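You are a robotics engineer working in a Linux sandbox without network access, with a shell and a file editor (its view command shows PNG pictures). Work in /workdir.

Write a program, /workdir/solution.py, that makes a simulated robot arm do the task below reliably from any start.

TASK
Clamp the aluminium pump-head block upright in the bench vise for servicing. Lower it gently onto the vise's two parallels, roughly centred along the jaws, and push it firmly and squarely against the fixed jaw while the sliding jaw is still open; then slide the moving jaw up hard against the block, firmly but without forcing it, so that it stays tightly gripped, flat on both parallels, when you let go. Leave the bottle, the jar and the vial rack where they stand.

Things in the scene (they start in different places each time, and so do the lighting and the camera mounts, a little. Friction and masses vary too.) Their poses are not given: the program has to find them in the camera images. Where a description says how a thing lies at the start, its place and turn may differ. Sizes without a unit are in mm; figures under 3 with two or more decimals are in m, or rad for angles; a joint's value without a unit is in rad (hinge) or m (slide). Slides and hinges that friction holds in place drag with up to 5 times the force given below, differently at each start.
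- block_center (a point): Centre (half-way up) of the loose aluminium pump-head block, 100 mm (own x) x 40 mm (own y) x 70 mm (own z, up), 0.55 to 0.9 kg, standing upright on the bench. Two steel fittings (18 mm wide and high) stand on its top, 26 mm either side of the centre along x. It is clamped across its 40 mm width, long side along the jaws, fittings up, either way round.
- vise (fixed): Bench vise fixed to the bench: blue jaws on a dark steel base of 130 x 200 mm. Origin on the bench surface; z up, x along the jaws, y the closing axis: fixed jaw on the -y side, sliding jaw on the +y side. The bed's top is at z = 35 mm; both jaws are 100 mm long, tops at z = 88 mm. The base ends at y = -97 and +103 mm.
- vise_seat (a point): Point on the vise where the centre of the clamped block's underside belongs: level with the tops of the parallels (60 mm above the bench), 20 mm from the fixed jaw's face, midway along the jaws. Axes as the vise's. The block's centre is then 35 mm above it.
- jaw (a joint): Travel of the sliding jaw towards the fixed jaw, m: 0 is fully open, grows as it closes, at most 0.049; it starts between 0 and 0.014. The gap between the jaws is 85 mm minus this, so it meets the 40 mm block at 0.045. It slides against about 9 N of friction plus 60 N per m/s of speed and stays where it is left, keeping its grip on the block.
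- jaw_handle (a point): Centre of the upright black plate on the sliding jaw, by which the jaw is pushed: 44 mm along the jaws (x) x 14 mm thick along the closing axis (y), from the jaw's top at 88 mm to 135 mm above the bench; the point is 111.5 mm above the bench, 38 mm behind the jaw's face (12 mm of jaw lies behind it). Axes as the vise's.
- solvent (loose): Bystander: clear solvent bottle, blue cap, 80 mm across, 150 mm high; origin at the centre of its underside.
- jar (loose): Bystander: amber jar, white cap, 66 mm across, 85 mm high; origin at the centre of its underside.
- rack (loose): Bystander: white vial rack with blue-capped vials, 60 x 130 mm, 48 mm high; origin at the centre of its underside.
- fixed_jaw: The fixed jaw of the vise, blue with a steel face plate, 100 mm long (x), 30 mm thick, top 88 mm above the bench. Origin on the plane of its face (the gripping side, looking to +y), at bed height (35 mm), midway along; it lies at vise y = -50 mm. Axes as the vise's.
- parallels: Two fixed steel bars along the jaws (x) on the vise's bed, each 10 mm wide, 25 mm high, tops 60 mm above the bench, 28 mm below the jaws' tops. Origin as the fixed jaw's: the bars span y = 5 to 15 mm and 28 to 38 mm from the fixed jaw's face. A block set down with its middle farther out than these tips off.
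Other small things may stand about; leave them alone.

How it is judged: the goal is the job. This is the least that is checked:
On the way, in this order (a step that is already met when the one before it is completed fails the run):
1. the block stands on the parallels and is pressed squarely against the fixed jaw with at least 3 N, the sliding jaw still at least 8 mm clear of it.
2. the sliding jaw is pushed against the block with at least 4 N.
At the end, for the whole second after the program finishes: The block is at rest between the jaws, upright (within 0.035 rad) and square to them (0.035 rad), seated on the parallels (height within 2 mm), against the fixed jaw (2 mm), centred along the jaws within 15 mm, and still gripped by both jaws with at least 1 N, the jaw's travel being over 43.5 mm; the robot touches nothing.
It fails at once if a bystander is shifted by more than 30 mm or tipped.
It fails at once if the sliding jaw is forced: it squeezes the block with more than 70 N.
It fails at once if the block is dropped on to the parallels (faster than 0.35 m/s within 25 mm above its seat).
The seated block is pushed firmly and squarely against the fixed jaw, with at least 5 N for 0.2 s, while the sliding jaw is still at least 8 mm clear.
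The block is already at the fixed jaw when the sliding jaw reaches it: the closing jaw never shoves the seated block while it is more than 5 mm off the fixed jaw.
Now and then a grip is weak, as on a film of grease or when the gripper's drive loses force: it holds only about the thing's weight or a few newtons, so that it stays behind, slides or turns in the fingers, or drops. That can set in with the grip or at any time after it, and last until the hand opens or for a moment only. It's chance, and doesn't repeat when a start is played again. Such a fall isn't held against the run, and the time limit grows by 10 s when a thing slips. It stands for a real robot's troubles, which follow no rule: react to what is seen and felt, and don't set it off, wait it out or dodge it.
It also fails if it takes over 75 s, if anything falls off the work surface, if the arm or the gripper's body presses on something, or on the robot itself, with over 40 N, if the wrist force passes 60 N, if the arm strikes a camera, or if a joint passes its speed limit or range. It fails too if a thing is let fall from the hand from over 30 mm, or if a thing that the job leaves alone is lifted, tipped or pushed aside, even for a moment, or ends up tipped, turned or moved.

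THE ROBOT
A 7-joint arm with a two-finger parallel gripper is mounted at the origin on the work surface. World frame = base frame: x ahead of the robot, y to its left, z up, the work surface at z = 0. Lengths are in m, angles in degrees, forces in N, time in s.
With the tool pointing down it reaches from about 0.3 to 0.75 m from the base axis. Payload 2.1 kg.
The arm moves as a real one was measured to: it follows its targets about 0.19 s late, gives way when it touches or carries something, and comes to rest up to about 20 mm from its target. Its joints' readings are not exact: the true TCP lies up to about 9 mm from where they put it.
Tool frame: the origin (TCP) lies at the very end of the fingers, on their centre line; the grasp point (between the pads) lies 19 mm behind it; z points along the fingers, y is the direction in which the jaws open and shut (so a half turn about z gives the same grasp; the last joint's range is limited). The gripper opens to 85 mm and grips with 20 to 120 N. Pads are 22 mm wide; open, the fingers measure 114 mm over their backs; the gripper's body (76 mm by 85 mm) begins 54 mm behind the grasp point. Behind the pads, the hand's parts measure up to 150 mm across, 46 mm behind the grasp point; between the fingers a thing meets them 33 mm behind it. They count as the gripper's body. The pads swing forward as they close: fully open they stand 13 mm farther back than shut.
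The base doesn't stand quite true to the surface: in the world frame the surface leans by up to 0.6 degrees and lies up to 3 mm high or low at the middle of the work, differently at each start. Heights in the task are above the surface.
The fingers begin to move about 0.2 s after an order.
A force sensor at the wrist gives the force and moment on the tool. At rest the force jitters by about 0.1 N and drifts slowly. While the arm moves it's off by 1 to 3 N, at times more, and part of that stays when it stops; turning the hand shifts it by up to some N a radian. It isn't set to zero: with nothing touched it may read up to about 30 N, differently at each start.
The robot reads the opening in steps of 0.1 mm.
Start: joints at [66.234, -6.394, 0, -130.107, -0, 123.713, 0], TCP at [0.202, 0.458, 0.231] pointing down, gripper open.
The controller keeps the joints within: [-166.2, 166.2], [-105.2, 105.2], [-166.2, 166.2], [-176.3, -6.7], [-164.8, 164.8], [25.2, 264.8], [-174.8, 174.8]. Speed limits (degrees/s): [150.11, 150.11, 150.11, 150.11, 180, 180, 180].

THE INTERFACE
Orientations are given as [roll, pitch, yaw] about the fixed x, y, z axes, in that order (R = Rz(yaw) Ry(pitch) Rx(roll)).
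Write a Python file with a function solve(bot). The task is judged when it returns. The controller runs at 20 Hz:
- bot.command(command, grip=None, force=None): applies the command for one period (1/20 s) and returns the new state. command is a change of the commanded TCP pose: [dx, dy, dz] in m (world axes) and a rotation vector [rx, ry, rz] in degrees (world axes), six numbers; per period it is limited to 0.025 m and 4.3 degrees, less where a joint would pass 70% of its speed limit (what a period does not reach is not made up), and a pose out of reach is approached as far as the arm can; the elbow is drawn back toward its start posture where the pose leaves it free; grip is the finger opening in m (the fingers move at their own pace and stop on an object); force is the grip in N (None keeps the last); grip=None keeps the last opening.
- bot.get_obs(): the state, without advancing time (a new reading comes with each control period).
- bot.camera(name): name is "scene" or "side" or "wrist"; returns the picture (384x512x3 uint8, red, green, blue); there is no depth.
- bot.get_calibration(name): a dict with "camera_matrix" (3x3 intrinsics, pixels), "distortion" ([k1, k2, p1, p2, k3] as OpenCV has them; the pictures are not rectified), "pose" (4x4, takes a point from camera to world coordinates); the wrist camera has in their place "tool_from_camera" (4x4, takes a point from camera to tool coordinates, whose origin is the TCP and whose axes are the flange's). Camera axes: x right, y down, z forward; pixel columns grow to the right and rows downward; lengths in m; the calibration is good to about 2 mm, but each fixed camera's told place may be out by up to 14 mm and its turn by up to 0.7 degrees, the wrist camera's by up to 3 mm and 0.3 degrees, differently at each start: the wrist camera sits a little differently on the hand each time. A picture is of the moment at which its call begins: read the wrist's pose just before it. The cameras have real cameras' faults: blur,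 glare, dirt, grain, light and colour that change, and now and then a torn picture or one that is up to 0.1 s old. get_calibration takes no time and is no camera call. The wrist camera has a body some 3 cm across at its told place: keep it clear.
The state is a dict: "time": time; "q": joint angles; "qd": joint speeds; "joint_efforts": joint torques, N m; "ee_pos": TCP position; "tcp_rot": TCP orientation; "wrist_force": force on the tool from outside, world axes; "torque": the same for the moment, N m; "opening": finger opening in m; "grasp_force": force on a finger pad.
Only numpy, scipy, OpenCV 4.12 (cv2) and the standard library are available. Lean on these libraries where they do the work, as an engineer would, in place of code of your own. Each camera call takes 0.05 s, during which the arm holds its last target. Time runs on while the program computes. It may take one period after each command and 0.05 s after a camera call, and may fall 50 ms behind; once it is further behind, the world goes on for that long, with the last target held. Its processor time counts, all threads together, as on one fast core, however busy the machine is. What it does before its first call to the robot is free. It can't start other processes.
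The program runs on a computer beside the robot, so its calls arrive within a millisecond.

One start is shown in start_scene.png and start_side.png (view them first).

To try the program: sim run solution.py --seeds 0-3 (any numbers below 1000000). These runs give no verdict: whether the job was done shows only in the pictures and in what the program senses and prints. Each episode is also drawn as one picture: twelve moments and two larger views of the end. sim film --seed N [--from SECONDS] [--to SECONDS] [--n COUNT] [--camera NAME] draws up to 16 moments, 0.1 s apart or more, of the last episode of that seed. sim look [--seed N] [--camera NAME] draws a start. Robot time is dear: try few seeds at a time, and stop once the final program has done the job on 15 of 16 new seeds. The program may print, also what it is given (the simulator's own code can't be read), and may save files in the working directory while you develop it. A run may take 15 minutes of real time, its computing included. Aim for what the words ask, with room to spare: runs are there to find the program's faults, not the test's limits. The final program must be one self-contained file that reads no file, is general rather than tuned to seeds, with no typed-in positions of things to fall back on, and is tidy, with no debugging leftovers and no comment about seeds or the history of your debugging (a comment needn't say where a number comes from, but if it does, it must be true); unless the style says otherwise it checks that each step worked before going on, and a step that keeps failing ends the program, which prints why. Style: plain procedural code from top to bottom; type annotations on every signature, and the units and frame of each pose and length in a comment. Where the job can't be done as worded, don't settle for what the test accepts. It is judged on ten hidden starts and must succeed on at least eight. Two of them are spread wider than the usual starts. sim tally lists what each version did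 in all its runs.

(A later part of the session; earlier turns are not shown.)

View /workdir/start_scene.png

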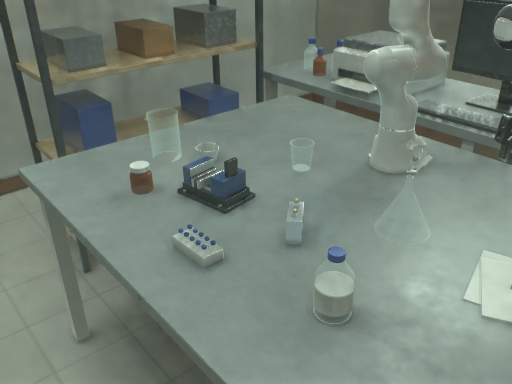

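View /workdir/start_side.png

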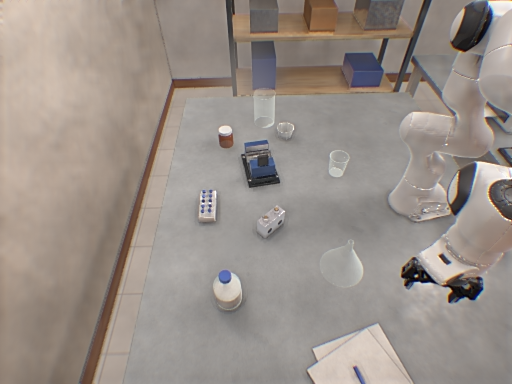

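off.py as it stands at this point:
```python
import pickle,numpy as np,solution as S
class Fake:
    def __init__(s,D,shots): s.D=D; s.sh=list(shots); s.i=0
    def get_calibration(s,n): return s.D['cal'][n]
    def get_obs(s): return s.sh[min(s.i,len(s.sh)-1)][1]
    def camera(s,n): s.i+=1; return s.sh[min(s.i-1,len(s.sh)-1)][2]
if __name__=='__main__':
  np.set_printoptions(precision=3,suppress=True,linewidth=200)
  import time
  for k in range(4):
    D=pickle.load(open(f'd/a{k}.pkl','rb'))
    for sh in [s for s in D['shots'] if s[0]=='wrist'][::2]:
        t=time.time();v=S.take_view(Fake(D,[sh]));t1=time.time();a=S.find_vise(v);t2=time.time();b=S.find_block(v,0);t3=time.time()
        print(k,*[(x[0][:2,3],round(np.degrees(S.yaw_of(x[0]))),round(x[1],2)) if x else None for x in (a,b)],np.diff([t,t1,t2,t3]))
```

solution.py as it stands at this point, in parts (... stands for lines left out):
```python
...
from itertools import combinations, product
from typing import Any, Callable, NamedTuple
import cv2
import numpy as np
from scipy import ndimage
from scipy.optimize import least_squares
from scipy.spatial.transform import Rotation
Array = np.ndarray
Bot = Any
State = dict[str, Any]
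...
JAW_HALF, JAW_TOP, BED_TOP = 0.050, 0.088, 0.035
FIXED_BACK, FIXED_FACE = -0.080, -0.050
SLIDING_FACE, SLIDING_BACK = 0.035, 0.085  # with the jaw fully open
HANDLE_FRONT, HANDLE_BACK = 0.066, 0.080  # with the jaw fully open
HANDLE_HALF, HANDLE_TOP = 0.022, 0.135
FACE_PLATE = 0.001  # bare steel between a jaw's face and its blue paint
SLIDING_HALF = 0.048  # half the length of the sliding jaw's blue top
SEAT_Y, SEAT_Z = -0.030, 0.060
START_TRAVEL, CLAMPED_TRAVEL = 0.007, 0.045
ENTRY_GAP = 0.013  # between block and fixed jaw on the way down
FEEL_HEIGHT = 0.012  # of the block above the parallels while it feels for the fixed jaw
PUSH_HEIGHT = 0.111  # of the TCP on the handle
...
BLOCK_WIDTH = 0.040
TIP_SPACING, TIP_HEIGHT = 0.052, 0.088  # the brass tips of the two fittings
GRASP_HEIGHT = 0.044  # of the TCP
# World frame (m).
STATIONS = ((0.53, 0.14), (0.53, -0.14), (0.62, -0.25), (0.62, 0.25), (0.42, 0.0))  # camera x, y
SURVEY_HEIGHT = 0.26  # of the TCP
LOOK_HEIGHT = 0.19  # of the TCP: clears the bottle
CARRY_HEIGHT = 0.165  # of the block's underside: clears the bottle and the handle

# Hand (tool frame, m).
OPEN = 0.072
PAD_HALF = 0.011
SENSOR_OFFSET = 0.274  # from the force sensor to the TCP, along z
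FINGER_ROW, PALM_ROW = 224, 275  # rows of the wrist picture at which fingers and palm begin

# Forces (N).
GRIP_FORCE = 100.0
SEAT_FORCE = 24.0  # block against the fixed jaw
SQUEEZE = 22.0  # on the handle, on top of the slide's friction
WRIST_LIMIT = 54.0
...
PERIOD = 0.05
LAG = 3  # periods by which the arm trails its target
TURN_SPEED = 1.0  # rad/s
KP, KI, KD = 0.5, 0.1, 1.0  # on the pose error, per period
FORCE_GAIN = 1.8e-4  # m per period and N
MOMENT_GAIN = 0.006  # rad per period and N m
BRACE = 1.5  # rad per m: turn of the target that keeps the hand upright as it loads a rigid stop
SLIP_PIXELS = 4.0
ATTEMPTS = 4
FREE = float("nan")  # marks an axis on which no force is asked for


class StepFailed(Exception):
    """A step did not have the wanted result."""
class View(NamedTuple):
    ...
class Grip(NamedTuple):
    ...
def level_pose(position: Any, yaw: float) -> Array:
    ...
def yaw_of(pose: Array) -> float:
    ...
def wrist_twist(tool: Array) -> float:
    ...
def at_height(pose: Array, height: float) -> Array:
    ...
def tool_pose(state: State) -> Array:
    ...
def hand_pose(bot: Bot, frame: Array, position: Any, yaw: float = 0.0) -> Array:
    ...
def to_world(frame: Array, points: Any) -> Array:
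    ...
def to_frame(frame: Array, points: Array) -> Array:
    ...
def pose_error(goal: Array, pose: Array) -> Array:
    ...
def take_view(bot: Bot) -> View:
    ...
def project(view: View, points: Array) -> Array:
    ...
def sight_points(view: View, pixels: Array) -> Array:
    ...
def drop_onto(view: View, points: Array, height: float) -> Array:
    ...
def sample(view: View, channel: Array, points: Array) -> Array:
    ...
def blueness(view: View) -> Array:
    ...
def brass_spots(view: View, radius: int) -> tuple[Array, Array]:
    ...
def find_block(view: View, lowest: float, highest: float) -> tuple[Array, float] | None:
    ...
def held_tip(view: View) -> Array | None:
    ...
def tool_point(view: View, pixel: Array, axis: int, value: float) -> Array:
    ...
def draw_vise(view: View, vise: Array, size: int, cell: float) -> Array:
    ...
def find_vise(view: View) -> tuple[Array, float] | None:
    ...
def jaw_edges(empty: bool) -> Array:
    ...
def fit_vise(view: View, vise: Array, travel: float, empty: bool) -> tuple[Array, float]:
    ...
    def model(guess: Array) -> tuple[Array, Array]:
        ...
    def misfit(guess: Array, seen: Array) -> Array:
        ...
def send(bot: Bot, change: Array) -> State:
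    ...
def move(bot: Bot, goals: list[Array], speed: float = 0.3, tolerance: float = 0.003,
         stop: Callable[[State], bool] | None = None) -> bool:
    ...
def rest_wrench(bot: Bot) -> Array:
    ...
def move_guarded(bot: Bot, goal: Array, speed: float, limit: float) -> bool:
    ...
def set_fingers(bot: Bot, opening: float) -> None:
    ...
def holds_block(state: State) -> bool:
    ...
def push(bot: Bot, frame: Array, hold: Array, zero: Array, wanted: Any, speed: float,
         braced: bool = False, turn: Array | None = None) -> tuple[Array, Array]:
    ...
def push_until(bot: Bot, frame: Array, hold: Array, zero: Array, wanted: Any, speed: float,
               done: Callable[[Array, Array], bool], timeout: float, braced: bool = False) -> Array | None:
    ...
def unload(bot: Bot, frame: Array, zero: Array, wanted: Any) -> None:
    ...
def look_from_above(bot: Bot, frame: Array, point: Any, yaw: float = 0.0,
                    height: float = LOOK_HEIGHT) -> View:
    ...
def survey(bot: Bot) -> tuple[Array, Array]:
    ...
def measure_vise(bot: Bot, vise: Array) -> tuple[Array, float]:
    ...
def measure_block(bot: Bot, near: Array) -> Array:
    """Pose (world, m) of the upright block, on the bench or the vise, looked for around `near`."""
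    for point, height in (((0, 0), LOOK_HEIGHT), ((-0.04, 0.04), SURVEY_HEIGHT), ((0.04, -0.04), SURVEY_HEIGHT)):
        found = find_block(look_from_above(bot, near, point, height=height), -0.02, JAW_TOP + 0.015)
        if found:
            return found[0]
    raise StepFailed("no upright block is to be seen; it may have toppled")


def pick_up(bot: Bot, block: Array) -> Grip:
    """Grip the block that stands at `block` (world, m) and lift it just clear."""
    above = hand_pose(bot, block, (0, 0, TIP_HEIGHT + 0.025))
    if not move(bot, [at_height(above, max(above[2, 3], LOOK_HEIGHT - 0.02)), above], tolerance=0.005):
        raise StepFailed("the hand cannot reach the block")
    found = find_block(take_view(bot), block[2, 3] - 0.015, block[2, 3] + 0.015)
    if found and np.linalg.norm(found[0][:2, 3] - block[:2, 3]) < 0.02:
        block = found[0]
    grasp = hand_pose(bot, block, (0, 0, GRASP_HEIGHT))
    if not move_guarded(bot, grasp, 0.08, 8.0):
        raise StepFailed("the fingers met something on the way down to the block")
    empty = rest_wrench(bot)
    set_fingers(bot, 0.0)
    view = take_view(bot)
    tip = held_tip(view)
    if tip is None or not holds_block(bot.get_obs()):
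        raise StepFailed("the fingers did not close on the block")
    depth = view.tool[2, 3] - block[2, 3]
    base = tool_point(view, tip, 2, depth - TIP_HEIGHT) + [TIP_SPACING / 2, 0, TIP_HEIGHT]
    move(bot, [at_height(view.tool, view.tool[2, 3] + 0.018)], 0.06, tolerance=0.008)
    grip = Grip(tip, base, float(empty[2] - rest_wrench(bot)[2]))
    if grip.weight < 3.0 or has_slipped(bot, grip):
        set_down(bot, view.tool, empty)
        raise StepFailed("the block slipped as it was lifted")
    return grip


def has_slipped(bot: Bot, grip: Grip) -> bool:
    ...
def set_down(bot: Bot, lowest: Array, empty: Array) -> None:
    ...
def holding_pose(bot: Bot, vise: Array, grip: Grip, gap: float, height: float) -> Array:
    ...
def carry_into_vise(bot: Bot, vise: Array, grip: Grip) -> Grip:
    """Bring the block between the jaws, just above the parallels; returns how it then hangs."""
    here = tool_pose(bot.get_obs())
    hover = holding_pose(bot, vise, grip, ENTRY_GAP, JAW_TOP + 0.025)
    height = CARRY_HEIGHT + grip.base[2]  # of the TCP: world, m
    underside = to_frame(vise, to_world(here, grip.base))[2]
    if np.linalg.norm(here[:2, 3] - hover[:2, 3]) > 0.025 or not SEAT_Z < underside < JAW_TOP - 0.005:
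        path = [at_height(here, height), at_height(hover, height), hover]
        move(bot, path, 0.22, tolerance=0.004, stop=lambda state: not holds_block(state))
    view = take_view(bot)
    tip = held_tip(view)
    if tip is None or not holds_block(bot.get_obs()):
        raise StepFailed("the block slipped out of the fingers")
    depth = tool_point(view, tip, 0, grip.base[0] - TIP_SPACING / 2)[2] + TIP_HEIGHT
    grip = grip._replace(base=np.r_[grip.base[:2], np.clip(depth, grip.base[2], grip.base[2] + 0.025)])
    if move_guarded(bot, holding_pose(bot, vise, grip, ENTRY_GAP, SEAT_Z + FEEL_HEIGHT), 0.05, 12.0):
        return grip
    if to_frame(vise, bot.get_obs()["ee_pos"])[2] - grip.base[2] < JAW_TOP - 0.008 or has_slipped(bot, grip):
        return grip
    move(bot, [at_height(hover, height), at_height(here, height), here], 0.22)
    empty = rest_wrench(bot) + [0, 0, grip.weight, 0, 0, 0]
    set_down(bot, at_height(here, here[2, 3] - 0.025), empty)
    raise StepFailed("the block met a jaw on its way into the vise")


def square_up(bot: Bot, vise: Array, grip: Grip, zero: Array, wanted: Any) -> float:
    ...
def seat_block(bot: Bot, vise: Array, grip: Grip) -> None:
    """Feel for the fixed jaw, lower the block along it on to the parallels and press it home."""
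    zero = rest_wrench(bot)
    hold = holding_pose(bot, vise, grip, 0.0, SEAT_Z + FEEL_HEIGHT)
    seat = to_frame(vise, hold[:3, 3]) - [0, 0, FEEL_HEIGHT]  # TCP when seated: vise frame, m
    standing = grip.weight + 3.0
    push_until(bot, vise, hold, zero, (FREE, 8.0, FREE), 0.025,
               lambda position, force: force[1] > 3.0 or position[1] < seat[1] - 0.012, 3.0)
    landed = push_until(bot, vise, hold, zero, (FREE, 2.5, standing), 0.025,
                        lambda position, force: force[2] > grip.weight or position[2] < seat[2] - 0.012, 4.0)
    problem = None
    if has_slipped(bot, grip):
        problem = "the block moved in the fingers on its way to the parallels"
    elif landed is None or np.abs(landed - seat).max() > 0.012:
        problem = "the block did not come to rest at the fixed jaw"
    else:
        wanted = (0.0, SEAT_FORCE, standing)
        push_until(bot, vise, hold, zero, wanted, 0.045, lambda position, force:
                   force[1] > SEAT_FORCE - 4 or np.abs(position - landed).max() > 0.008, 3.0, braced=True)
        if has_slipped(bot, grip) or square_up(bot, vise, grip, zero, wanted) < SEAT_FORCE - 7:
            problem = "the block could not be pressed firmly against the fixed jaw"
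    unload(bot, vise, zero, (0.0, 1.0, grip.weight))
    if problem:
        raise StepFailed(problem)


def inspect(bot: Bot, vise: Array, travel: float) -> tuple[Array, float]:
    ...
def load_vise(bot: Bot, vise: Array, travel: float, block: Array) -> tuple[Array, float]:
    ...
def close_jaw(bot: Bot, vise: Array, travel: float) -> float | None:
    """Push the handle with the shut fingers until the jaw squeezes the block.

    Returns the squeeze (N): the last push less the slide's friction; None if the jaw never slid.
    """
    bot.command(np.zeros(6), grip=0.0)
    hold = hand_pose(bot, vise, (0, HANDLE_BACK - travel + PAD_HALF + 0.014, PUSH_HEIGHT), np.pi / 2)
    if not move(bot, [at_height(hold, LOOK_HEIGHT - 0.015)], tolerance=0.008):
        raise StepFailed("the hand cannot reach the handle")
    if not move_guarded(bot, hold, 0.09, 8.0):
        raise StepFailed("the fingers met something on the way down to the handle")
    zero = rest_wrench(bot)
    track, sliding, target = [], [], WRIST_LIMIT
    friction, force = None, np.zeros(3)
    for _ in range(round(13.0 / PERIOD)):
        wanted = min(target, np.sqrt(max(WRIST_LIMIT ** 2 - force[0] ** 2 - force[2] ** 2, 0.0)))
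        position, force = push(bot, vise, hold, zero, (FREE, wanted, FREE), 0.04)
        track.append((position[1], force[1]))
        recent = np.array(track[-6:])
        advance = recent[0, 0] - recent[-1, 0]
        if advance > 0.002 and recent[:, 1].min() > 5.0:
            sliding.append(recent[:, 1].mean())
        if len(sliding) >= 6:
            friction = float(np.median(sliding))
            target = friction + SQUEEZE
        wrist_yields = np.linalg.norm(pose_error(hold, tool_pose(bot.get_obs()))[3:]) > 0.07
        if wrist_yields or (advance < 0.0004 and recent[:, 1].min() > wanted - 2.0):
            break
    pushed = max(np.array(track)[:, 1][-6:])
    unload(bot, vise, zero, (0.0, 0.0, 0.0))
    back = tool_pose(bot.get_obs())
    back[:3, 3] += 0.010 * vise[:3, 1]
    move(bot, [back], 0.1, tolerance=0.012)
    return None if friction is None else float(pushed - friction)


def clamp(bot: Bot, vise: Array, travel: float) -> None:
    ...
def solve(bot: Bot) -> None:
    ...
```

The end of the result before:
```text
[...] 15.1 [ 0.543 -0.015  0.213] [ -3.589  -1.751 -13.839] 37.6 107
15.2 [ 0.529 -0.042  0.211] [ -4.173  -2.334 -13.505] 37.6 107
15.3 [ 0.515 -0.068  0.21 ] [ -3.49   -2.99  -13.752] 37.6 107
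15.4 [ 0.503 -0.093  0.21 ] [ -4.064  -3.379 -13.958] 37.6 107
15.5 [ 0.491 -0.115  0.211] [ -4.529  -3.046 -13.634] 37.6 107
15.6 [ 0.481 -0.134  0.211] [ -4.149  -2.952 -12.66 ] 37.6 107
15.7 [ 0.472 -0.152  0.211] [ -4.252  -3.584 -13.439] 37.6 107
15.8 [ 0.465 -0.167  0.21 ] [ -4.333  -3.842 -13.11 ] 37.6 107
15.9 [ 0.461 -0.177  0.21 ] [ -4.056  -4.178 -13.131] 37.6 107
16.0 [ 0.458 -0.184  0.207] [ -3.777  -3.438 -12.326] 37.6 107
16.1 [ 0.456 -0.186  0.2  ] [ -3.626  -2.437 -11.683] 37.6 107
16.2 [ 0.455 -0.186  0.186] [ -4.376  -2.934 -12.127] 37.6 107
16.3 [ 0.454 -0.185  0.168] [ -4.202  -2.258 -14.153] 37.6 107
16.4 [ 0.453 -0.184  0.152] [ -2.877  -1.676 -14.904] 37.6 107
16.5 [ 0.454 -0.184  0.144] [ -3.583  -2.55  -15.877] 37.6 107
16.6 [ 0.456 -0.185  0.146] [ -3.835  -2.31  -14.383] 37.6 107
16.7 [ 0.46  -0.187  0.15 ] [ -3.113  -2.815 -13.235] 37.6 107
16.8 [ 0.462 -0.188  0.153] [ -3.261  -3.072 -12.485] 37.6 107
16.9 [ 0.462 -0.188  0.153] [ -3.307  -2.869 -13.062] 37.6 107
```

```bash
cd /workdir; cat > an7.py <<'E'
import pickle,numpy as np,solution as S,cv2,glob
from off import Fake
np.set_printoptions(precision=0,suppress=True,linewidth=200)
for f in sorted(glob.glob('d/r*.pkl')):
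    D=pickle.load(open(f,'rb'));v=S.take_view(Fake(D,D['shots'][:3]));b=S.find_block(v,-.03,.03);vi=S.find_vise(v)
    n,l,st,c=cv2.connectedComponentsWithStats(np.uint8(S.blueness(v)>.35));P=S.drop_onto(v,S.sight_points(v,c),.145)
    k=[i for i in range(1,n) if 250<st[i,4]<1000 and P[i,1]>.25 and P[i,0]>.55]
    if k and b: print(f,P[k[0]]*1e3,'in block',S.to_frame(b[0],P[k[0]])[:2]*1e3,'in vise',vi and S.to_frame(vi[0],P[k[0]])[:2]*1e3)
E
python3 an7.py
echo -e "\nSQUEEZE=60.0" > inj.txt; cat solution.py wrap.txt inj.txt > dev.py; sim run dev.py --seeds 1;  sim run dev.py --seeds 7
```

```text
d/r11556.pkl [673. 313. 145.] in block [-218.  -42.] in vise [235. 449.]
d/r37540.pkl [692. 376. 145.] in block [-117.  -64.] in vise [110. 557.]
d/r47580.pkl [677. 361. 145.] in block [-187. -452.] in vise [ 46. 184.]
d/r65843.pkl [633. 310. 145.] in block [ -36. -168.] in vise [299. 417.]
d/r71607.pkl [651. 311. 145.] in block [ 137. -510.] in vise [-63. 275.]
d/r7605.pkl [669. 381. 145.] in block [-142. -221.] in vise [158. 589.]
d/r79579.pkl [678. 330. 145.] in block [ 435. -204.] in vise [142. 128.]
d/r81283.pkl [632. 330. 145.] in block [ 65. -88.] in vise [-28. 491.]
d/r87614.pkl [678. 346. 145.] in block [-134.  537.] in vise [ 15. 225.]
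d/r95487.pkl [655. 389. 145.] in block [  52. -118.] in vise [-177.  690.]
d/r95495.pkl [618. 373. 145.] in block [ 173. -512.] in vise [136. 221.]
d/r95854.pkl [615. 372. 145.] in block [-154. -144.] in vise [-171.  526.]
d/r97942.pkl [657. 347. 145.] in block [-120.  490.] in vise [ 34. 244.]
seed 1: ran (45.75 s)
  peaks (forces smoothed over 0.04 s; joint_speed as a share of its limit): {'wrist_N': 53.26, 'joint_speed': 0.46}
  printed:
      4.5 survey [640.2 -193.1 0.0 24.0] [548.2 128.4 -2.8 -135.0]
      6.3 measure_vise [634.5 -188.5 -1.8 25.8] -0.0021
      8.2 measure_block [550.1 132.5 -3.5 -135.0]
      13.4 pick_up [234.844 225.097] [0.0014 0.0034 0.0431] 6.7797
      18.8 carry_into_vise [234.844 225.097] [0.0014 0.0034 0.0431] 6.7797
      19.9 push_until [-0.0027 -0.0236  0.1158]
      21.1 push_until [-0.0015 -0.0235  0.1013]
      22.4 push_until [-0.0019 -0.0245  0.1014]
      24.1 square_up 23.3008
      26.0 push_until [-0.0015 -0.023   0.1011]
    Seen: block -2.7 mm along the jaws, +0.9 mm off the fixed jaw, 0.003 rad askew; jaw travel 2.9 mm.
      42.1 push_until [-0.0033  0.0505  0.1099]
    Seen: block -2.6 mm along the jaws, +0.6 mm off the fixed jaw, 0.001 rad askew; jaw travel 46.3 mm.
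    Clamped, with about 39 N of squeeze.
    saved 11556
seed 1 drawn, picture: /workdir/pics/film_26_1.png
1 run
seed 7: ran (43.5 s)
  peaks (forces smoothed over 0.04 s; joint_speed as a share of its limit): {'wrist_N': 53.05, 'joint_speed': 0.4}
  printed:
      4.5 survey [524.2 -149.1 0.0 -16.0] [536.3 278.5 -2.4 82.1]
      5.7 measure_vise [521.0 -146.1 -0.7 -15.4] 0.0072
      8.1 measure_block [540.8 284.1 4.0 -98.2]
      13.3 pick_up [237.0943 224.1275] [0.0003 0.002  0.0421] 7.4030
      19.0 carry_into_vise [237.0943 224.1275] [0.0003 0.002  0.0421] 7.4030
      20.1 push_until [-0.0009 -0.0259  0.1137]
      21.1 push_until [ 0.     -0.0252  0.1017]
      22.4 push_until [-0.0001 -0.026   0.1014]
      24.1 square_up 23.2225
      25.9 push_until [ 0.     -0.025   0.1012]
    Seen: block +0.7 mm along the jaws, -0.9 mm off the fixed jaw, 0.005 rad askew; jaw travel 9.7 mm.
      40.1 push_until [0.0006 0.0487 0.1095]
    Seen: block +1.4 mm along the jaws, -0.5 mm off the fixed jaw, 0.003 rad askew; jaw travel 45.8 mm.
    Clamped, with about 39 N of squeeze.
    saved 81283
seed 7 drawn, picture: /workdir/pics/film_27_7.png
1 run
```

```bash
cd /workdir; python3 - <<'E'
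s=open('solution.py').read()
def rep(a,b):
    global s
    assert s.count(a)==1,a
    s=s.replace(a,b)
a=s.index("    for point, height in (((0, 0), LOOK_HEIGHT)"); b=s.index('    raise StepFailed("no upright block is to be seen; it')
s=s[:a]+'''    viewpoints = [((0, 0), LOOK_HEIGHT), ((-0.04, 0.04), SURVEY_HEIGHT), ((0.04, -0.04), SURVEY_HEIGHT)]
    for point, height in viewpoints:  # camera x, y in `near` and world z of the TCP: m
        view = look_from_above(bot, near, point, height=height)
        found = find_block(view, -0.02, JAW_TOP + 0.015)
        if found and np.linalg.norm(found[0][:2, 3] - view.pose[:2, 3]) > 0.05:
            near = found[0]  # seen at a slant, which is inexact
            found = find_block(look_from_above(bot, near, (0, 0)), -0.02, JAW_TOP + 0.015)
        if found:
            return found[0]
'''+s[b:]
rep('''    push_until(bot, vise, hold, zero, (FREE, 8.0, FREE), 0.025,
               lambda position, force: force[1] > 3.0 or position[1] < seat[1] - 0.012, 3.0)
''','''    leeway = 0.012  # m by which touch may disagree with sight
    push_until(bot, vise, hold, zero, (FREE, 8.0, FREE), 0.025,
               lambda position, force: force[1] > 3.0 or position[1] < seat[1] - leeway, 3.0)
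''')
rep("position[2] < seat[2] - 0.012","position[2] < seat[2] - leeway")
rep("np.abs(landed - seat).max() > 0.012","np.abs(landed - seat).max() > leeway")
rep("    standing = grip.weight + 3.0\n","    standing = grip.weight + 3.0  # N from the parallels\n")
rep('''    depth = view.tool[2, 3] - block[2, 3]
''','''    depth = view.tool[2, 3] - block[2, 3]  # of the underside below the TCP, m
''')
rep('''    depth = tool_point(view, tip, 0,''','''    # A block that has slid in the fingers hangs lower: tool z of its underside, m.
    depth = tool_point(view, tip, 0,''')
rep('''        return grip
    move(bot, [at_height(hover''','''        return grip  # stopped early, but between the jaws or by a slip: seating deals with both
    move(bot, [at_height(hover''')
rep('''    track, sliding, target = [], [], WRIST_LIMIT
''','''    track = []  # TCP y (vise frame, m) and push (N) in each period
    sliding, target = [], WRIST_LIMIT  # pushes while the jaw slides, and the push to end on: N
''')
rep("    pushed = max(np.array(track)[:, 1][-6:])\n","    pushed = recent[:, 1].max()\n")
rep("SLIP_PIXELS = 4.0","SLIP_PIXELS = 4.0  # shift of the held block in the wrist picture that counts as a slip")
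rep("OPEN = 0.072\nPAD_HALF = 0.011","OPEN = 0.072  # finger opening on the way to and from the block\nPAD_HALF = 0.011  # half a pad's width, along x")
open('solution.py','w').write(s)
E
sed -n '345,$p' solution.py; awk 'length>120' solution.py
```

```text


def move(bot: Bot, goals: list[Array], speed: float = 0.3, tolerance: float = 0.003,
         stop: Callable[[State], bool] | None = None) -> bool:
    """Take the tool through `goals` (world, m) at about `speed` m/s and settle to `tolerance` m.

    Returns False if `stop` fired or the tool ended far from the last goal.
    """
    overlap, settle = 4, 16  # periods
    state = bot.get_obs()
    expected = tool_pose(state)
    changes = np.zeros((overlap, 6))
    for start, goal in zip([expected] + goals, goals):
        leg = pose_error(goal, start)
        if abs(leg[5] - (wrist_twist(goal) - wrist_twist(start))) > np.pi:
            leg[3:] *= 1 - 2 * np.pi / np.linalg.norm(leg[3:])  # the long way round spares the last joint
        duration = 0.3 + max(np.linalg.norm(leg[:3]) / speed, np.linalg.norm(leg[3:]) / TURN_SPEED)
        shares = np.diff(-np.cos(np.linspace(0, np.pi, int(duration / PERIOD) + 1)) / 2)
        changes = np.pad(changes, ((0, len(shares) - overlap), (0, 0)))
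        changes[-len(shares):] += np.outer(shares, leg)
    arrival = len(changes) + LAG
    changes = np.pad(changes, ((0, LAG + settle), (0, 0)))
    last = before_last = np.zeros(6)
    for index, change in enumerate(changes):
        if index > LAG:
            due = changes[index - LAG - 1]
            expected[:3, 3] += due[:3]
            expected[:3, :3] = Rotation.from_rotvec(due[3:]).as_matrix() @ expected[:3, :3]
        error = pose_error(goals[-1] if index >= arrival else expected, tool_pose(state))
        still = np.linalg.norm((error - before_last)[:3]) < tolerance / 3
        if index > arrival and still and np.linalg.norm(error * [1, 1, 1, 0.15, 0.15, 0.15]) < tolerance:
            break
        state = send(bot, change + KI * error + KP * (error - last) + KD * (error - 2 * last + before_last))
        last, before_last = error, last
        if stop and stop(state):
            return False
    return bool(np.linalg.norm(last[:3]) < 0.02 and np.linalg.norm(last[3:]) < 0.08)


def rest_wrench(bot: Bot) -> Array:
    """Wrist force (N) and moment (N m), world axes, averaged while the arm stands still."""
    states = [send(bot, np.zeros(6)) for _ in range(4)]
    return np.mean([np.r_[state["wrist_force"], state["torque"]] for state in states], axis=0)


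def move_guarded(bot: Bot, goal: Array, speed: float, limit: float) -> bool:
    """Move to `goal` (world, m); False if it is not reached or the force changes by over `limit` N."""
    zero = bot.get_obs()["wrist_force"]
    return move(bot, [goal], speed, stop=lambda state: np.linalg.norm(state["wrist_force"] - zero) > limit)


def set_fingers(bot: Bot, opening: float) -> None:
    """Move the fingers towards `opening` (m) and wait until they stop."""
    history = []
    for _ in range(40):
        history.append(bot.command(np.zeros(6), grip=opening, force=GRIP_FORCE)["opening"])
        if len(history) >= 8 and np.ptp(history[-3:]) < 0.0003:
            break


def holds_block(state: State) -> bool:
    """Whether the fingers stand at the block's width."""
    return abs(state["opening"] - BLOCK_WIDTH) < 0.005


def push(bot: Bot, frame: Array, hold: Array, zero: Array, wanted: Any, speed: float,
         braced: bool = False, turn: Array | None = None) -> tuple[Array, Array]:
    """One period of force control; returns the TCP's position (m) and the force, both in `frame`.

    The force on the tool, less the wrench `zero`, is led to `wanted` (axes of `frame`) at up to
    `speed` m/s. Along axes where that is FREE the tool keeps to `hold` (world, m), and so does
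    its orientation unless a `turn` (world axes) is given. `braced` is for a rigid stop.
    """
    state = bot.get_obs()
    axes = frame[:3, :3]
    error = pose_error(hold, tool_pose(state))
    force = (state["wrist_force"] - zero[:3]) @ axes
    pushing = np.nan_to_num(np.clip(FORCE_GAIN * (force - wanted), -speed * PERIOD, speed * PERIOD))
    holding = np.isnan(wanted) * (KI * error[:3] @ axes + 0.4 * FORCE_GAIN * force)
    if turn is None:
        turn = 1.3 * KI * error[3:]
    if braced:
        turn = turn + BRACE * np.cross(axes @ pushing, [0, 0, 1])
    state = send(bot, np.r_[axes @ (pushing + holding), turn])
    return to_frame(frame, state["ee_pos"]), (state["wrist_force"] - zero[:3]) @ axes


def push_until(bot: Bot, frame: Array, hold: Array, zero: Array, wanted: Any, speed: float,
               done: Callable[[Array, Array], bool], timeout: float, braced: bool = False) -> Array | None:
    """Push until `done(position, force)`; the TCP's position (`frame`, m), or None on timeout."""
    for _ in range(round(timeout / PERIOD)):
        position, force = push(bot, frame, hold, zero, wanted, speed, braced)
        if done(position, force):
            return position
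    return None


def unload(bot: Bot, frame: Array, zero: Array, wanted: Any) -> None:
    """Relax the arm in contact to the force `wanted` (axes of `frame`), so it cannot spring away."""
    push_until(bot, frame, tool_pose(bot.get_obs()), zero, wanted, 0.07,
               lambda _, force: np.linalg.norm(force - wanted) < 1.8, 4.0, braced=True)


# ---------------------------------------------------------------- steps

def look_from_above(bot: Bot, frame: Array, point: Any, yaw: float = 0.0,
                    height: float = LOOK_HEIGHT) -> View:
    """Look with the camera over `point` (x, y in `frame`, m) and the TCP at world z = `height`."""
    goal = at_height(hand_pose(bot, frame, [*point, 0], yaw), height)
    goal[:2, 3] -= (goal[:3, :3] @ bot.get_calibration("wrist")["tool_from_camera"][:3, 3])[:2]
    here = tool_pose(bot.get_obs())
    rise = [at_height(here, LOOK_HEIGHT)] if here[2, 3] < LOOK_HEIGHT - 0.02 else []
    move(bot, rise + [goal], tolerance=0.008)
    return take_view(bot)


def survey(bot: Bot) -> tuple[Array, Array]:
    """Rough poses (world, m) of the vise and the block, from a sweep over the arm's reach."""
    vises, blocks = [], []
    for count, station in enumerate(STATIONS, 1):
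        view = look_from_above(bot, np.eye(4), station, height=SURVEY_HEIGHT)
        vises.append(find_vise(view))
        blocks.append(find_block(view, -0.03, 0.03))
        if count >= 2 and any(vises) and any(blocks):
            return (max(filter(None, vises), key=lambda found: found[1])[0],
                    max(filter(None, blocks), key=lambda found: found[1])[0])
    raise StepFailed("the vise is not to be seen" if any(blocks) else "no upright block is to be seen")


def measure_vise(bot: Bot, vise: Array) -> tuple[Array, float]:
    """Pose (world, m) of the empty vise and its jaw's travel (m), from above the rough pose."""
    for _ in range(ATTEMPTS):
        view = look_from_above(bot, vise, (0, -0.01))
        found = find_vise(view)
        if not found:
            continue
        vise = found[0]
        if np.linalg.norm(to_frame(vise, view.pose[:3, 3])[:2] - [0, -0.01]) < 0.03:
            try:
                return fit_vise(view, vise, START_TRAVEL, empty=True)
            except StepFailed as why:
                print(f"Looking again: {why}.")
    raise StepFailed("the vise cannot be measured")


def measure_block(bot: Bot, near: Array) -> Array:
    """Pose (world, m) of the upright block, on the bench or the vise, looked for around `near`."""
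    viewpoints = [((0, 0), LOOK_HEIGHT), ((-0.04, 0.04), SURVEY_HEIGHT), ((0.04, -0.04), SURVEY_HEIGHT)]
    for point, height in viewpoints:  # camera x, y in `near` and world z of the TCP: m
        view = look_from_above(bot, near, point, height=height)
        found = find_block(view, -0.02, JAW_TOP + 0.015)
        if found and np.linalg.norm(found[0][:2, 3] - view.pose[:2, 3]) > 0.05:
            near = found[0]  # seen at a slant, which is inexact
            found = find_block(look_from_above(bot, near, (0, 0)), -0.02, JAW_TOP + 0.015)
        if found:
            return found[0]
    raise StepFailed("no upright block is to be seen; it may have toppled")


def pick_up(bot: Bot, block: Array) -> Grip:
    """Grip the block that stands at `block` (world, m) and lift it just clear."""
    above = hand_pose(bot, block, (0, 0, TIP_HEIGHT + 0.025))
    if not move(bot, [at_height(above, max(above[2, 3], LOOK_HEIGHT - 0.02)), above], tolerance=0.005):
        raise StepFailed("the hand cannot reach the block")
    found = find_block(take_view(bot), block[2, 3] - 0.015, block[2, 3] + 0.015)
    if found and np.linalg.norm(found[0][:2, 3] - block[:2, 3]) < 0.02:
        block = found[0]
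    grasp = hand_pose(bot, block, (0, 0, GRASP_HEIGHT))
    if not move_guarded(bot, grasp, 0.08, 8.0):
        raise StepFailed("the fingers met something on the way down to the block")
    empty = rest_wrench(bot)
    set_fingers(bot, 0.0)
    view = take_view(bot)
    tip = held_tip(view)
    if tip is None or not holds_block(bot.get_obs()):
        raise StepFailed("the fingers did not close on the block")
    depth = view.tool[2, 3] - block[2, 3]  # of the underside below the TCP, m
    base = tool_point(view, tip, 2, depth - TIP_HEIGHT) + [TIP_SPACING / 2, 0, TIP_HEIGHT]
    move(bot, [at_height(view.tool, view.tool[2, 3] + 0.018)], 0.06, tolerance=0.008)
    grip = Grip(tip, base, float(empty[2] - rest_wrench(bot)[2]))
    if grip.weight < 3.0 or has_slipped(bot, grip):
        set_down(bot, view.tool, empty)
        raise StepFailed("the block slipped as it was lifted")
    return grip


def has_slipped(bot: Bot, grip: Grip) -> bool:
    """Whether the block has moved in the fingers since it was gripped."""
    tip = held_tip(take_view(bot))
    return tip is None or np.linalg.norm(tip - grip.tip_pixel) > SLIP_PIXELS


def set_down(bot: Bot, lowest: Array, empty: Array) -> None:
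    """Lower the hand, at most to `lowest` (world, m), until the wrist reads as when `empty`."""
    push_until(bot, np.eye(4), lowest, empty, (FREE, FREE, 3.0), 0.03,
               lambda position, force: force[2] > 0 or position[2] < lowest[2, 3], 3.0)


def holding_pose(bot: Bot, vise: Array, grip: Grip, gap: float, height: float) -> Array:
    """Tool pose (world, m) with the block `gap` m off the fixed jaw, its underside at vise z = `height`."""
    return hand_pose(bot, vise, (0, SEAT_Y + gap, height)) @ level_pose(-grip.base, 0.0)


def carry_into_vise(bot: Bot, vise: Array, grip: Grip) -> Grip:
    """Bring the block between the jaws, just above the parallels; returns how it then hangs."""
    here = tool_pose(bot.get_obs())
    hover = holding_pose(bot, vise, grip, ENTRY_GAP, JAW_TOP + 0.025)
    height = CARRY_HEIGHT + grip.base[2]  # of the TCP: world, m
    underside = to_frame(vise, to_world(here, grip.base))[2]
    if np.linalg.norm(here[:2, 3] - hover[:2, 3]) > 0.025 or not SEAT_Z < underside < JAW_TOP - 0.005:
        path = [at_height(here, height), at_height(hover, height), hover]
        move(bot, path, 0.22, tolerance=0.004, stop=lambda state: not holds_block(state))
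    view = take_view(bot)
    tip = held_tip(view)
    if tip is None or not holds_block(bot.get_obs()):
        raise StepFailed("the block slipped out of the fingers")
    # A block that has slid in the fingers hangs lower: tool z of its underside, m.
    depth = tool_point(view, tip, 0, grip.base[0] - TIP_SPACING / 2)[2] + TIP_HEIGHT
    grip = grip._replace(base=np.r_[grip.base[:2], np.clip(depth, grip.base[2], grip.base[2] + 0.025)])
    if move_guarded(bot, holding_pose(bot, vise, grip, ENTRY_GAP, SEAT_Z + FEEL_HEIGHT), 0.05, 12.0):
        return grip
    if to_frame(vise, bot.get_obs()["ee_pos"])[2] - grip.base[2] < JAW_TOP - 0.008 or has_slipped(bot, grip):
        return grip  # stopped early, but between the jaws or by a slip: seating deals with both
    move(bot, [at_height(hover, height), at_height(here, height), here], 0.22)
    empty = rest_wrench(bot) + [0, 0, grip.weight, 0, 0, 0]
    set_down(bot, at_height(here, here[2, 3] - 0.025), empty)
    raise StepFailed("the block met a jaw on its way into the vise")


def square_up(bot: Bot, vise: Array, grip: Grip, zero: Array, wanted: Any) -> float:
    """Keep pressing while the hand yields to the contact moment, until the block lies flat.

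    Returns the least force (N) towards the fixed jaw during the last half second.
    """
    start = tool_pose(bot.get_obs())
    lever = SENSOR_OFFSET + grip.base[2] - (JAW_TOP - SEAT_Z) / 2  # m, sensor to mid-face
    forces = []
    for _ in range(30):
        state = bot.get_obs()
        tool = tool_pose(state)
        moment = state["torque"] - zero[3:] - np.cross(lever * tool[:3, 2], state["wrist_force"] - zero[:3])
        drift = pose_error(start, tool)[3:]
        turn = np.where(np.abs(drift) < 0.05, MOMENT_GAIN * np.clip(moment, -0.5, 0.5), KI * drift)
        forces.append(push(bot, vise, start, zero, wanted, 0.03, braced=True, turn=turn)[1][1])
    return float(min(forces[-10:]))


def seat_block(bot: Bot, vise: Array, grip: Grip) -> None:
    """Feel for the fixed jaw, lower the block along it on to the parallels and press it home."""
    zero = rest_wrench(bot)
    hold = holding_pose(bot, vise, grip, 0.0, SEAT_Z + FEEL_HEIGHT)
    seat = to_frame(vise, hold[:3, 3]) - [0, 0, FEEL_HEIGHT]  # TCP when seated: vise frame, m
    standing = grip.weight + 3.0  # N from the parallels
    leeway = 0.012  # m by which touch may disagree with sight
    push_until(bot, vise, hold, zero, (FREE, 8.0, FREE), 0.025,
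               lambda position, force: force[1] > 3.0 or position[1] < seat[1] - leeway, 3.0)
    landed = push_until(bot, vise, hold, zero, (FREE, 2.5, standing), 0.025,
                        lambda position, force: force[2] > grip.weight or position[2] < seat[2] - leeway, 4.0)
    problem = None
    if has_slipped(bot, grip):
        problem = "the block moved in the fingers on its way to the parallels"
    elif landed is None or np.abs(landed - seat).max() > leeway:
        problem = "the block did not come to rest at the fixed jaw"
    else:
        wanted = (0.0, SEAT_FORCE, standing)
        push_until(bot, vise, hold, zero, wanted, 0.045, lambda position, force:
                   force[1] > SEAT_FORCE - 4 or np.abs(position - landed).max() > 0.008, 3.0, braced=True)
        if has_slipped(bot, grip) or square_up(bot, vise, grip, zero, wanted) < SEAT_FORCE - 7:
            problem = "the block could not be pressed firmly against the fixed jaw"
    unload(bot, vise, zero, (0.0, 1.0, grip.weight))
    if problem:
        raise StepFailed(problem)


def inspect(bot: Bot, vise: Array, travel: float) -> tuple[Array, float]:
    """Check from above that the block is seated; returns the vise's pose (world, m) and travel (m)."""
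    problem = ""
    for point in ((0, -0.018), (0.012, -0.03)):
        view = look_from_above(bot, vise, point, np.pi / 2)
        found = find_block(view, vise[2, 3] + SEAT_Z - 0.012, vise[2, 3] + SEAT_Z + 0.012)
        if not found:
            problem = "the block is not standing on the parallels"
            continue
        try:
            seen, seen_travel = fit_vise(view, at_height(vise, found[0][2, 3] - SEAT_Z), travel, empty=False)
        except StepFailed as why:
            problem = str(why)
            continue
        along, gap, _ = to_frame(seen, found[0][:3, 3]) - [0, SEAT_Y, 0]
        skew = np.sin(yaw_of(found[0]) - yaw_of(seen))
        print(f"Seen: block {along * 1e3:+.1f} mm along the jaws, {gap * 1e3:+.1f} mm off the fixed jaw, "
              f"{abs(skew):.3f} rad askew; jaw travel {seen_travel * 1e3:.1f} mm.")
        if abs(along) < 0.012 and abs(gap) < 0.0035 and abs(skew) < 0.04:
            return seen, seen_travel
        problem = "the block is not centred and square at the fixed jaw"
    raise StepFailed(problem)


def load_vise(bot: Bot, vise: Array, travel: float, block: Array) -> tuple[Array, float]:
    """Seat the block, gripping it afresh after a slip; returns the vise's pose (world, m) and travel (m)."""
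    for _ in range(ATTEMPTS):
        block = measure_block(bot, block)
        try:
            grip = carry_into_vise(bot, vise, pick_up(bot, block))
            seat_block(bot, vise, grip)
            set_fingers(bot, OPEN)
            return inspect(bot, vise, travel)
        except StepFailed as why:
            print(f"Trying again: {why}.")
            set_fingers(bot, OPEN)
            hand = tool_pose(bot.get_obs())
            block = level_pose(hand[:3, 3], yaw_of(hand))
    raise StepFailed(f"the block is not seated after {ATTEMPTS} attempts")


def close_jaw(bot: Bot, vise: Array, travel: float) -> float | None:
    """Push the handle with the shut fingers until the jaw squeezes the block.

    Returns the squeeze (N): the last push less the slide's friction; None if the jaw never slid.
    """
    bot.command(np.zeros(6), grip=0.0)
    hold = hand_pose(bot, vise, (0, HANDLE_BACK - travel + PAD_HALF + 0.014, PUSH_HEIGHT), np.pi / 2)
    if not move(bot, [at_height(hold, LOOK_HEIGHT - 0.015)], tolerance=0.008):
        raise StepFailed("the hand cannot reach the handle")
    if not move_guarded(bot, hold, 0.09, 8.0):
        raise StepFailed("the fingers met something on the way down to the handle")
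    zero = rest_wrench(bot)
    track = []  # TCP y (vise frame, m) and push (N) in each period
    sliding, target = [], WRIST_LIMIT  # pushes while the jaw slides, and the push to end on: N
    friction, force = None, np.zeros(3)
    for _ in range(round(13.0 / PERIOD)):
        wanted = min(target, np.sqrt(max(WRIST_LIMIT ** 2 - force[0] ** 2 - force[2] ** 2, 0.0)))
        position, force = push(bot, vise, hold, zero, (FREE, wanted, FREE), 0.04)
        track.append((position[1], force[1]))
        recent = np.array(track[-6:])
        advance = recent[0, 0] - recent[-1, 0]
        if advance > 0.002 and recent[:, 1].min() > 5.0:
            sliding.append(recent[:, 1].mean())
        if len(sliding) >= 6:
            friction = float(np.median(sliding))
            target = friction + SQUEEZE
        wrist_yields = np.linalg.norm(pose_error(hold, tool_pose(bot.get_obs()))[3:]) > 0.07
        if wrist_yields or (advance < 0.0004 and recent[:, 1].min() > wanted - 2.0):
            break
    pushed = recent[:, 1].max()
    unload(bot, vise, zero, (0.0, 0.0, 0.0))
    back = tool_pose(bot.get_obs())
    back[:3, 3] += 0.010 * vise[:3, 1]
    move(bot, [back], 0.1, tolerance=0.012)
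    return None if friction is None else float(pushed - friction)


def clamp(bot: Bot, vise: Array, travel: float) -> None:
    """Close the jaw on the seated block and check by force and by eye that it grips."""
    for _ in range(2):
        squeeze = close_jaw(bot, vise, travel)
        moved = 0.0 if squeeze is None else CLAMPED_TRAVEL - travel
        vise, travel = inspect(bot, vise, travel + moved)
        if travel > CLAMPED_TRAVEL - 0.003 and squeeze is not None and squeeze > 5.0:
            print(f"Clamped, with about {squeeze:.0f} N of squeeze.")
            return
    raise StepFailed("the sliding jaw could not be pushed hard against the block")


def solve(bot: Bot) -> None:
    """Find the vise and the block, seat the block and close the jaw on it."""
    bot.command(np.zeros(6), grip=OPEN, force=GRIP_FORCE)
    try:
        vise, block = survey(bot)
        vise, travel = measure_vise(bot, vise)
        vise, travel = load_vise(bot, vise, travel, block)
        clamp(bot, vise, travel)
    except StepFailed as why:
        print(f"Stopped: {why}.")
```

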